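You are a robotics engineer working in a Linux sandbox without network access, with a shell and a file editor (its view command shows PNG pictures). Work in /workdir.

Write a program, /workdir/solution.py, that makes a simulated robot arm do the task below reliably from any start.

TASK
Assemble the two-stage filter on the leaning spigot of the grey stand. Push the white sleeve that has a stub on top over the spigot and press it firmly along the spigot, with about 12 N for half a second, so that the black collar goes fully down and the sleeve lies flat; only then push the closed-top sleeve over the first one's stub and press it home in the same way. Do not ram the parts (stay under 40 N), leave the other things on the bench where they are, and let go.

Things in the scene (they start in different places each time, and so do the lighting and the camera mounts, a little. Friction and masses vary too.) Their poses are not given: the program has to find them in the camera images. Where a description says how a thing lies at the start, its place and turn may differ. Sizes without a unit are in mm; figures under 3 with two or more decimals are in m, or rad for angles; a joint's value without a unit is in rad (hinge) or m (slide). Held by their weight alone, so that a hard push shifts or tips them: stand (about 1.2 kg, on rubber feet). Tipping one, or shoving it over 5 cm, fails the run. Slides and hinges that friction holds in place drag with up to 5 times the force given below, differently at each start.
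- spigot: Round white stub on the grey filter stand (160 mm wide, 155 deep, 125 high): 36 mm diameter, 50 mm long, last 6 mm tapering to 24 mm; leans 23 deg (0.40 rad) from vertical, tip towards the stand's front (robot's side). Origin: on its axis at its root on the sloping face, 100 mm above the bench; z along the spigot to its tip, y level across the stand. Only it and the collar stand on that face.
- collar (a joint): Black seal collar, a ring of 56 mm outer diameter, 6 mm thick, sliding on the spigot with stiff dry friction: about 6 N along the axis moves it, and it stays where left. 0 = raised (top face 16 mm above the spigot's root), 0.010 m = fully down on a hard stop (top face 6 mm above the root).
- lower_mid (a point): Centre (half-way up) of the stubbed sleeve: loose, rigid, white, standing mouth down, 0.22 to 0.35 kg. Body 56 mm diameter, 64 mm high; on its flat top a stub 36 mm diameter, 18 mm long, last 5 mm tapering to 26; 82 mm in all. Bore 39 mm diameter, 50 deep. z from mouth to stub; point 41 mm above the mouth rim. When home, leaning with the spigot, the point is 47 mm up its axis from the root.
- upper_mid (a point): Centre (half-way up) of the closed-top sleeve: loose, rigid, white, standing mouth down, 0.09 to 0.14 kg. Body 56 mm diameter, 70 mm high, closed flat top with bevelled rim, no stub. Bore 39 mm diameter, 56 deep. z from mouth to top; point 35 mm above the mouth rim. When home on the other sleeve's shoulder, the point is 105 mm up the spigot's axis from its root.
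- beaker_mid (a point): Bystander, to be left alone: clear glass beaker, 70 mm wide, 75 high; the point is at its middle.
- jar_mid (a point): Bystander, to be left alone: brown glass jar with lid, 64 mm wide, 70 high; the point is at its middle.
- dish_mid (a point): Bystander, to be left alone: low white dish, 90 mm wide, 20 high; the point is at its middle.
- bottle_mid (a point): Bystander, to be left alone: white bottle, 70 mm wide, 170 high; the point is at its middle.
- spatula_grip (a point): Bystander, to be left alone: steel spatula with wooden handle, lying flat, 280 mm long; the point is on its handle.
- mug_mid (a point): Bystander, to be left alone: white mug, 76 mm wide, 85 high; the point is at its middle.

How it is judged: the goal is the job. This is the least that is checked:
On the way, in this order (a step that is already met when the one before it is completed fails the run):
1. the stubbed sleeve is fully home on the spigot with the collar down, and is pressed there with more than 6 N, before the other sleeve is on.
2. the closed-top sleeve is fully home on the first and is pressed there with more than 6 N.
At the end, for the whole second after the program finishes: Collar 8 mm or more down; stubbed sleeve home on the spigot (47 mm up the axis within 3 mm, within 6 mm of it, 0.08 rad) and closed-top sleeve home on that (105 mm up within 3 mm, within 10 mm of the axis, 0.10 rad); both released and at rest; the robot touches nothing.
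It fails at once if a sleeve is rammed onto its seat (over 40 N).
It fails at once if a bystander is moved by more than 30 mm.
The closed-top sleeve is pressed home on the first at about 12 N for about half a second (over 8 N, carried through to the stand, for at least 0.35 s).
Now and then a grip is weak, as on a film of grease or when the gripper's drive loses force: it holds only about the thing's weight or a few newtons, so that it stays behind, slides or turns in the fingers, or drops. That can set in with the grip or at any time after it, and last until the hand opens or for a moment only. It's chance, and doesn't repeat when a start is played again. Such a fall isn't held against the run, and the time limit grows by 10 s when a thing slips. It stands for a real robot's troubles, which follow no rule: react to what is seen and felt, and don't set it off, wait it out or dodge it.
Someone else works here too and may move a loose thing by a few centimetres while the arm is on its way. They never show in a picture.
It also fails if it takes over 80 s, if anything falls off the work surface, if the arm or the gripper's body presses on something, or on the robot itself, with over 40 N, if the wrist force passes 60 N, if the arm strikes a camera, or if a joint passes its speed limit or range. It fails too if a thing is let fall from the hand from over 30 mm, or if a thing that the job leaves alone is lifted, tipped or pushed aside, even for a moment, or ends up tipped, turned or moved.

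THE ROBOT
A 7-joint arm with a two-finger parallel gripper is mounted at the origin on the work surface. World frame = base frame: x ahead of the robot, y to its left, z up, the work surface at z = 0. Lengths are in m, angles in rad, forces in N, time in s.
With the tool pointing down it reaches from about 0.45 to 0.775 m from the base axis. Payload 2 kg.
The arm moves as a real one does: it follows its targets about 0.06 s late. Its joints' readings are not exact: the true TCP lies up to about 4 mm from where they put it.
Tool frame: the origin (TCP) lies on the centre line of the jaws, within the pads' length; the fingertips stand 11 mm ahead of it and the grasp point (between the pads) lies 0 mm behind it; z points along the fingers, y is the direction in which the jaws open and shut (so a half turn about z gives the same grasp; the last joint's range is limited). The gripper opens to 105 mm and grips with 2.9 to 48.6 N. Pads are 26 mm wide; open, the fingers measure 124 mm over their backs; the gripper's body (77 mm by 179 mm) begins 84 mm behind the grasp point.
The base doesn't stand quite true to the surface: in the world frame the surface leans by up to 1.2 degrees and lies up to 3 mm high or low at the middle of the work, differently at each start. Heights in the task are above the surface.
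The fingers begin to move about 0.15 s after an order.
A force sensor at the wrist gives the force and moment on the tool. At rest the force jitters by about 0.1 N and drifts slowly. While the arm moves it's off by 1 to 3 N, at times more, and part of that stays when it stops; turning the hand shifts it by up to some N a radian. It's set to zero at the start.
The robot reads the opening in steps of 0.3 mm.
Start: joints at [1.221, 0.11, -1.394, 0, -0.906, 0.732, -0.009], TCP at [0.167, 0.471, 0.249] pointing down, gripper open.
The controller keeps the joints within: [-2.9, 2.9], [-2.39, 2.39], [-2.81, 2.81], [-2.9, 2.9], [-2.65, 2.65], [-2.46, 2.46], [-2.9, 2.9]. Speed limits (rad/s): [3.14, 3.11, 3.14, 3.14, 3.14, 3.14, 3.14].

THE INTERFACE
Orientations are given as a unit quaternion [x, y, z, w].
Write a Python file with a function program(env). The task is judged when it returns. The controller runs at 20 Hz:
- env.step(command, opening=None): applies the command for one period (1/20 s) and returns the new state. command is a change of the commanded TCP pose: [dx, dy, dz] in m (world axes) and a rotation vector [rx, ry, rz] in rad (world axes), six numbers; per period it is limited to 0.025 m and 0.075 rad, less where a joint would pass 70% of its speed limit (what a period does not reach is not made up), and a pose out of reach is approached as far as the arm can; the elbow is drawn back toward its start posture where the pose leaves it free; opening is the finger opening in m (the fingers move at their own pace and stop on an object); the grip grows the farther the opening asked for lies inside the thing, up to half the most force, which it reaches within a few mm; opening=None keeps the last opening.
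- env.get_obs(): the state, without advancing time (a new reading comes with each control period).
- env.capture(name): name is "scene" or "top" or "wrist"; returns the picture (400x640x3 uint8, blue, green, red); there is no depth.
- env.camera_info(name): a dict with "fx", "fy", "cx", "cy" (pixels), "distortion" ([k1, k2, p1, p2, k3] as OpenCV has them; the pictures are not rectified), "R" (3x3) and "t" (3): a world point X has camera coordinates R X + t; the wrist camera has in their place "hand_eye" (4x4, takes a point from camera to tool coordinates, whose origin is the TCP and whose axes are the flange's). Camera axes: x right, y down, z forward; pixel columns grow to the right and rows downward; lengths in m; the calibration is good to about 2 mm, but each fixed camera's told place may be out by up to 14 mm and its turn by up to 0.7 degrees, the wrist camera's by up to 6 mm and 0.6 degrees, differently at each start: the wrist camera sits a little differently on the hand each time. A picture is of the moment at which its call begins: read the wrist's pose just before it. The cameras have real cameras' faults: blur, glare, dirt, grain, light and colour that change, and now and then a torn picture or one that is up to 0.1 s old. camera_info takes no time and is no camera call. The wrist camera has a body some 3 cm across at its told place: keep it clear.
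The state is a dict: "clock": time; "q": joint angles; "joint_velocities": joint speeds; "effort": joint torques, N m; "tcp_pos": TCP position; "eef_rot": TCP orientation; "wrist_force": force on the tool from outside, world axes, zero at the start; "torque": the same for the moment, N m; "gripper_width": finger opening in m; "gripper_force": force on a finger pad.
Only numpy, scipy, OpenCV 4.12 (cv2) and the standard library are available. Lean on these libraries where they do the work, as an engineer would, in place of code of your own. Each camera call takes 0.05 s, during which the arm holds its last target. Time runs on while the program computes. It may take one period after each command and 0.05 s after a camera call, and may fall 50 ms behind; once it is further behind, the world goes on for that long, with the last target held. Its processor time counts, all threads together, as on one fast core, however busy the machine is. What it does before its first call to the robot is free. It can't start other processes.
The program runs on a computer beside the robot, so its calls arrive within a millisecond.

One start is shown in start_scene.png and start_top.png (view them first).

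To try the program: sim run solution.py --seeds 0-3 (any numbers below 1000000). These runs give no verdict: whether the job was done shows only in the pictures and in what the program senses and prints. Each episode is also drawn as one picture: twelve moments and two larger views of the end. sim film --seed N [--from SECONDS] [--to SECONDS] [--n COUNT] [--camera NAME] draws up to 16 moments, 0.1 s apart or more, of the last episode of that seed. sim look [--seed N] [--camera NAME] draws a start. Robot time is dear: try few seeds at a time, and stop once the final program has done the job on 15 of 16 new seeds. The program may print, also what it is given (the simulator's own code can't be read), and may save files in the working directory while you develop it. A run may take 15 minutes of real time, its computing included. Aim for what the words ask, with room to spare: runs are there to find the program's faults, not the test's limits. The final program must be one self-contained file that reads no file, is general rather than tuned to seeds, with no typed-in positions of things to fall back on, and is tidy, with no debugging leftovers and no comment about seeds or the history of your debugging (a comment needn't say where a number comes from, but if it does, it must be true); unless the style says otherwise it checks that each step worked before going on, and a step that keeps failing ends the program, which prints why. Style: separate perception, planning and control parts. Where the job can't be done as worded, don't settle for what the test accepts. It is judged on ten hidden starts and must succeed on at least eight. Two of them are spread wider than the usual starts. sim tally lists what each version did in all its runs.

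View /workdir/start_scene.png

View /workdir/start_top.png

```bash
cd /workdir; ls -la; sim --help; sim run --help; sim look --help; sim film --help; nproc; python3 -V
```

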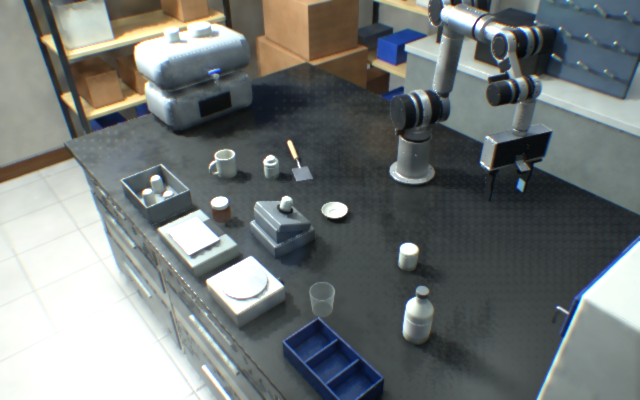

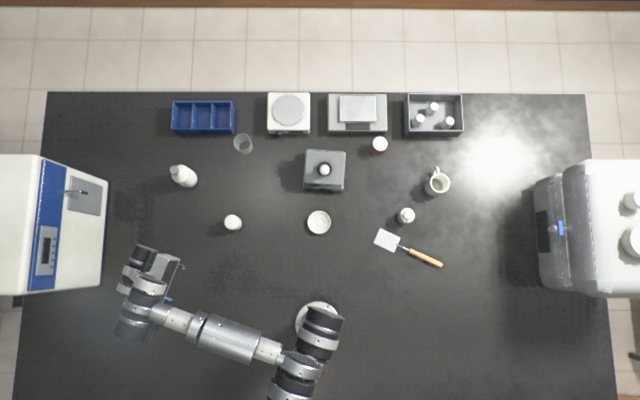

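```text
total 628
drwxr-xr-x  3 agent agent   4096 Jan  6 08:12 .
drwxr-xr-x 23 root  root    4096 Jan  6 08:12 ..
drwxr-xr-x  2 agent agent   4096 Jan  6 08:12 pics
-rw-r--r--  1 agent agent 326091 Jan  1  1970 start_scene.png
-rw-r--r--  1 agent agent 302608 Jan  1  1970 start_top.png
usage: sim [-h] {run,look,film,tally} ...

positional arguments:
  {run,look,film,tally}

options:
  -h, --help            show this help message and exit
usage: sim run [-h] [--seeds SEEDS] [--film] program

positional arguments:
  program

options:
  -h, --help     show this help message and exit
  --seeds SEEDS
  --film
usage: sim look [-h] [--seed SEED] [--camera CAMERA]

options:
  -h, --help       show this help message and exit
  --seed SEED
  --camera CAMERA
usage: sim film [-h] [--seed SEED] [--from START] [--to STOP] [--n N]
                [--camera CAMERA]

options:
  -h, --help       show this help message and exit
  --seed SEED
  --from START
  --to STOP
  --n N
  --camera CAMERA
4
Python 3.13.15
```

```bash
cd /workdir; for s in 1 2 3 4 5 6; do sim look --seed $s --camera top; sim look --seed $s --camera scene; done; sim look --seed 1 --camera wrist; ls pics; python3 -c "import cv2,scipy,numpy;print(cv2.__version__,scipy.__version__,numpy.__version__)"
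```

```text
picture: /workdir/pics/look_1.png
picture: /workdir/pics/look_2.png
picture: /workdir/pics/look_3.png
picture: /workdir/pics/look_4.png
picture: /workdir/pics/look_5.png
picture: /workdir/pics/look_6.png
picture: /workdir/pics/look_7.png
picture: /workdir/pics/look_8.png
picture: /workdir/pics/look_9.png
picture: /workdir/pics/look_10.png
picture: /workdir/pics/look_11.png
picture: /workdir/pics/look_12.png
picture: /workdir/pics/look_13.png
look_1.png
look_10.png
look_11.png
look_12.png
look_13.png
look_2.png
look_3.png
look_4.png
look_5.png
look_6.png
look_7.png
look_8.png
look_9.png
4.12.0 1.16.1 2.3.5
```

```bash
cd /workdir; python3 -c "
import cv2,numpy as np
I=[cv2.imread(f'pics/look_{i}.png') for i in range(1,14)]
print([i.shape for i in I])
cv2.imwrite('a.png',np.vstack([np.hstack(I[0:6:2]),np.hstack(I[6:12:2])]))
cv2.imwrite('b.png',np.vstack([np.hstack(I[1:6:2]),np.hstack(I[7:12:2])]))
"
```

View /workdir/a.png

View /workdir/b.png

View /workdir/pics/look_13.png

```text
[(400, 640, 3), (400, 640, 3), (400, 640, 3), (400, 640, 3), (400, 640, 3), (400, 640, 3), (400, 640, 3), (400, 640, 3), (400, 640, 3), (400, 640, 3), (400, 640, 3), (400, 640, 3), (400, 640, 3)]
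```

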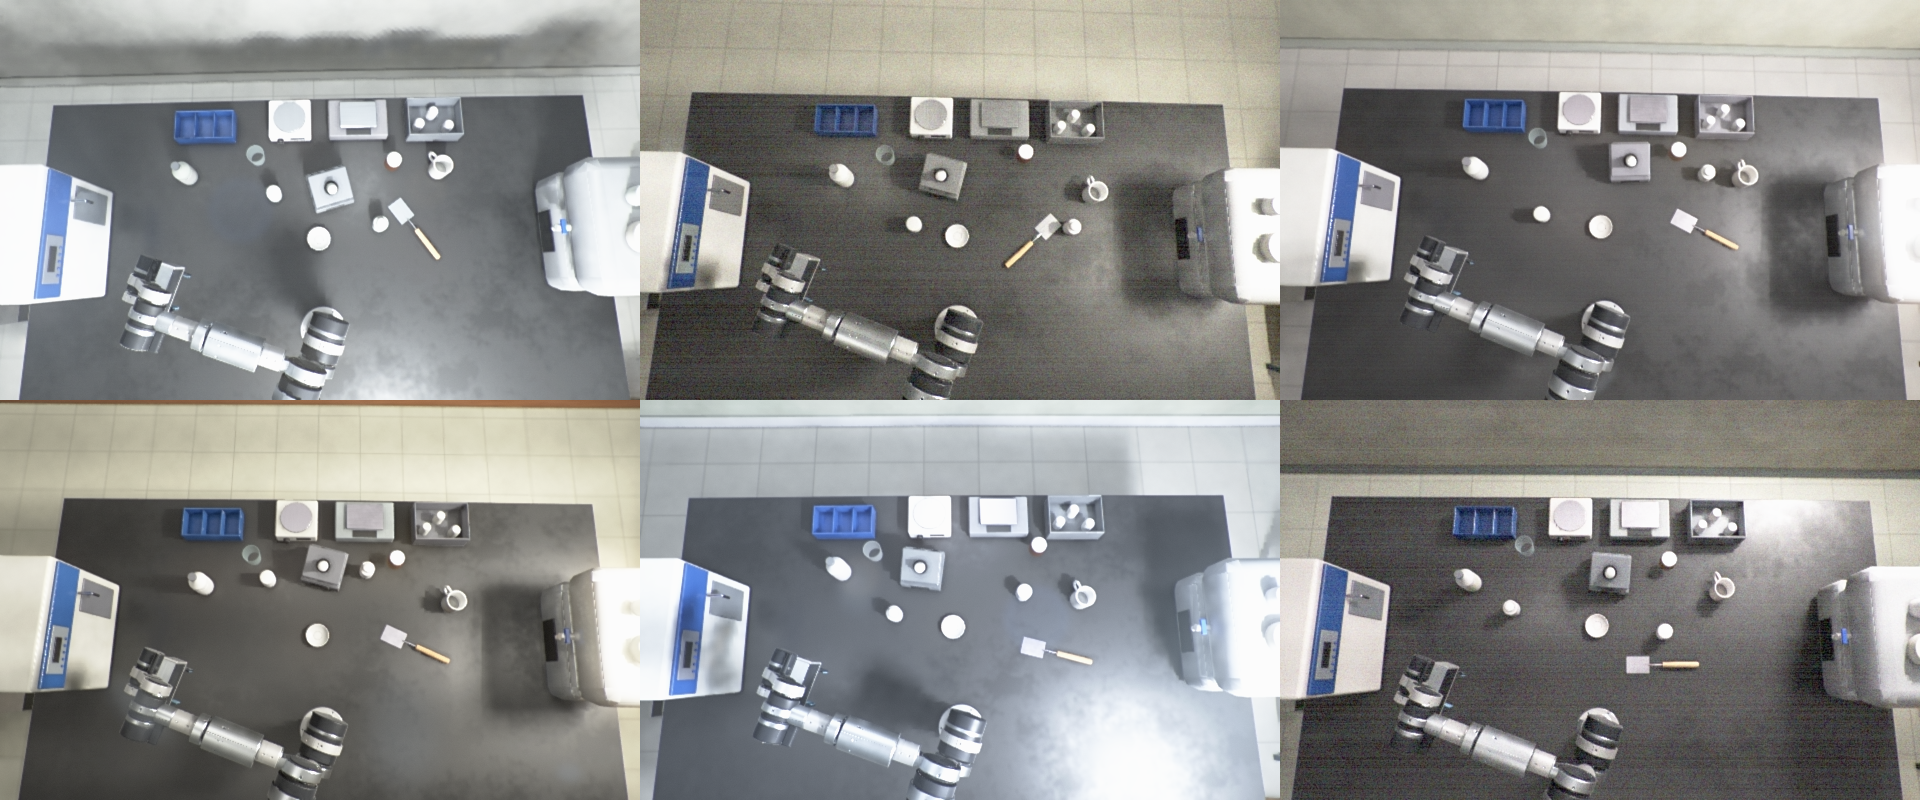

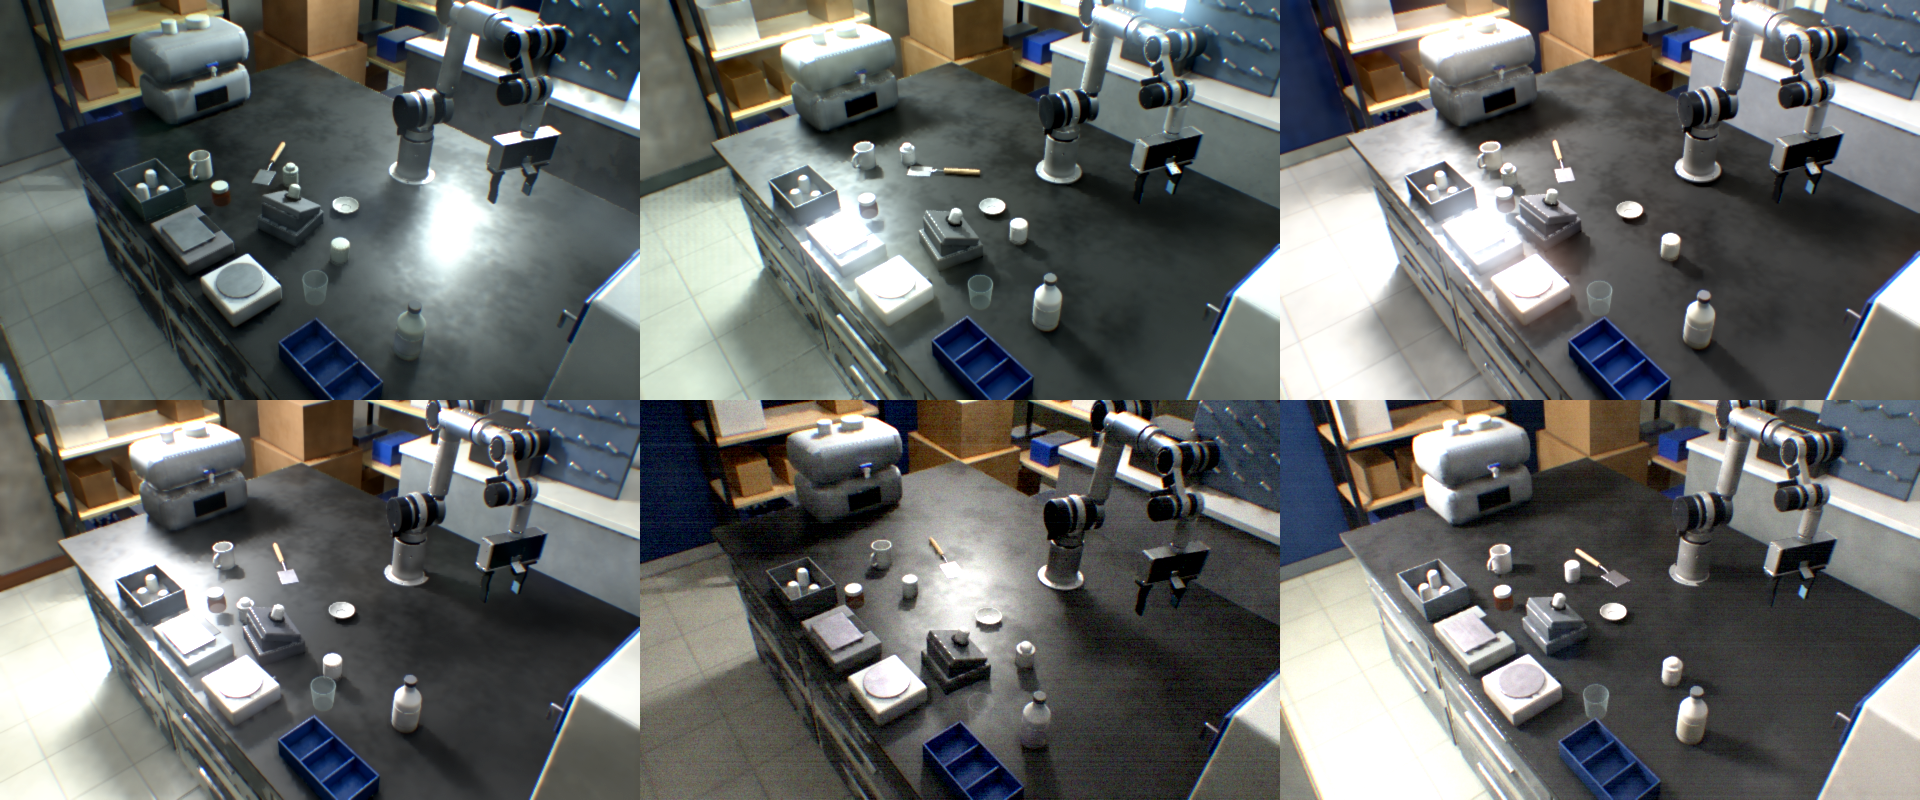

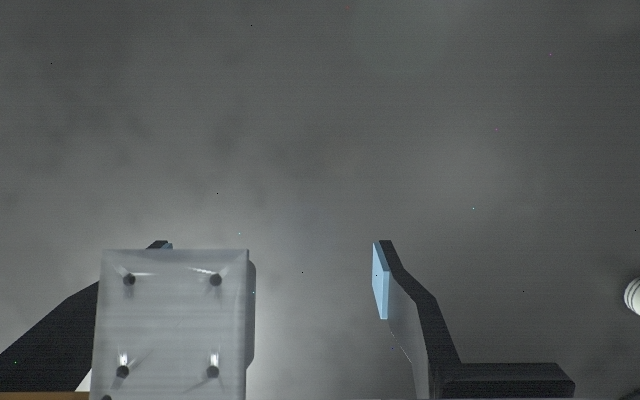

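```bash
cd /workdir; mkdir -p dev data; cat > dev/p0.py <<'E'
import numpy as np, cv2, pickle, time
from scipy.spatial.transform import Rotation as Rot
np.set_printoptions(precision=4,suppress=True,linewidth=150)
def program(env):
    for n in ('scene','top','wrist'): print(n,env.camera_info(n))
    o=env.get_obs(); print(o); print(Rot.from_quat(o['eef_rot']).as_matrix())
    print([a for a in dir(env) if not a.startswith('_')])
E
sim run dev/p0.py --seeds 1
```

```text
seed 1: ran (1.3 s)
  peaks (forces smoothed over 0.04 s; joint_speed as a share of its limit): {'wrist_N': 0.02, 'joint_speed': 0.0}
  printed:
    scene {'fx': 509.7777777777778, 'fy': 509.5444444444444, 'cx': 316.75555555555553, 'cy': 202.75555555555556, 'distortion': array([0., 0., 0., 0., 0.]), 'R': array([[-0.7708,  0.6367,  0.0197],
           [ 0.3725,  0.4756, -0.7969],
           [-0.5168, -0.6069, -0.6038]]), 't': array([ 0.364 , -0.128 ,  1.9349])}
    top {'fx': 392.41, 'fy': 391.91, 'cx': 322.59, 'cy': 199.52, 'distortion': array([-0.0541,  0.0611, -0.001 , -0.0001, -0.0206]), 'R': array([[-0.0197, -0.9998, -0.0092],
           [-0.9858,  0.021 , -0.1665],
           [ 0.1667,  0.0058, -0.986 ]]), 't': array([0.0228, 0.4876, 1.5027])}
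    wrist {'fx': 362.65000000000003, 'fy': 362.19166666666666, 'cx': 326.7666666666667, 'cy': 203.13333333333335, 'distortion': array([-0.0549,  0.0611, -0.    ,  0.001 , -0.0206]), 'hand_eye': array([[-0.0001,  0.9643,  0.2648, -0.0793],
           [-1.    , -0.    , -0.0001, -0.0236],
           [-0.0001, -0.2648,  0.9643, -0.1664],
           [ 0.    ,  0.    ,  0.    ,  1.    ]])}
    {'clock': 0.0, 'q': array([ 1.2211,  0.1107, -1.3946,  0.0001, -0.9061,  0.7317, -0.0089]), 'joint_velocities': array([-0.0005, -0.    ,  0.001 ,  0.0006,  0.0005,  0.0008,  0.0007]), 'effort': array([ -0.4001, -30.3028,  17.6668,  -0.5403,   1.5219,   0.0035,   0.0425]), 'tcp_pos': array([0.167 , 0.471 , 0.2489]), 'eef_rot': array([-0.577 ,  0.8168, -0.0004, -0.0006]), 'wrist_force': array([0., 0., 0.]), 'torque': array([ 0.0065, -0.0149,  0.0044]), 'gripper_force': 0.0, 'gripper_width': 0.105084}
    [[-0.3342 -0.9425 -0.0006]
     [-0.9425  0.3342 -0.0013]
     [ 0.0014  0.0001 -1.    ]]
    ['PlanningError', 'camera_info', 'capture', 'get_obs', 'step']
1 run
```

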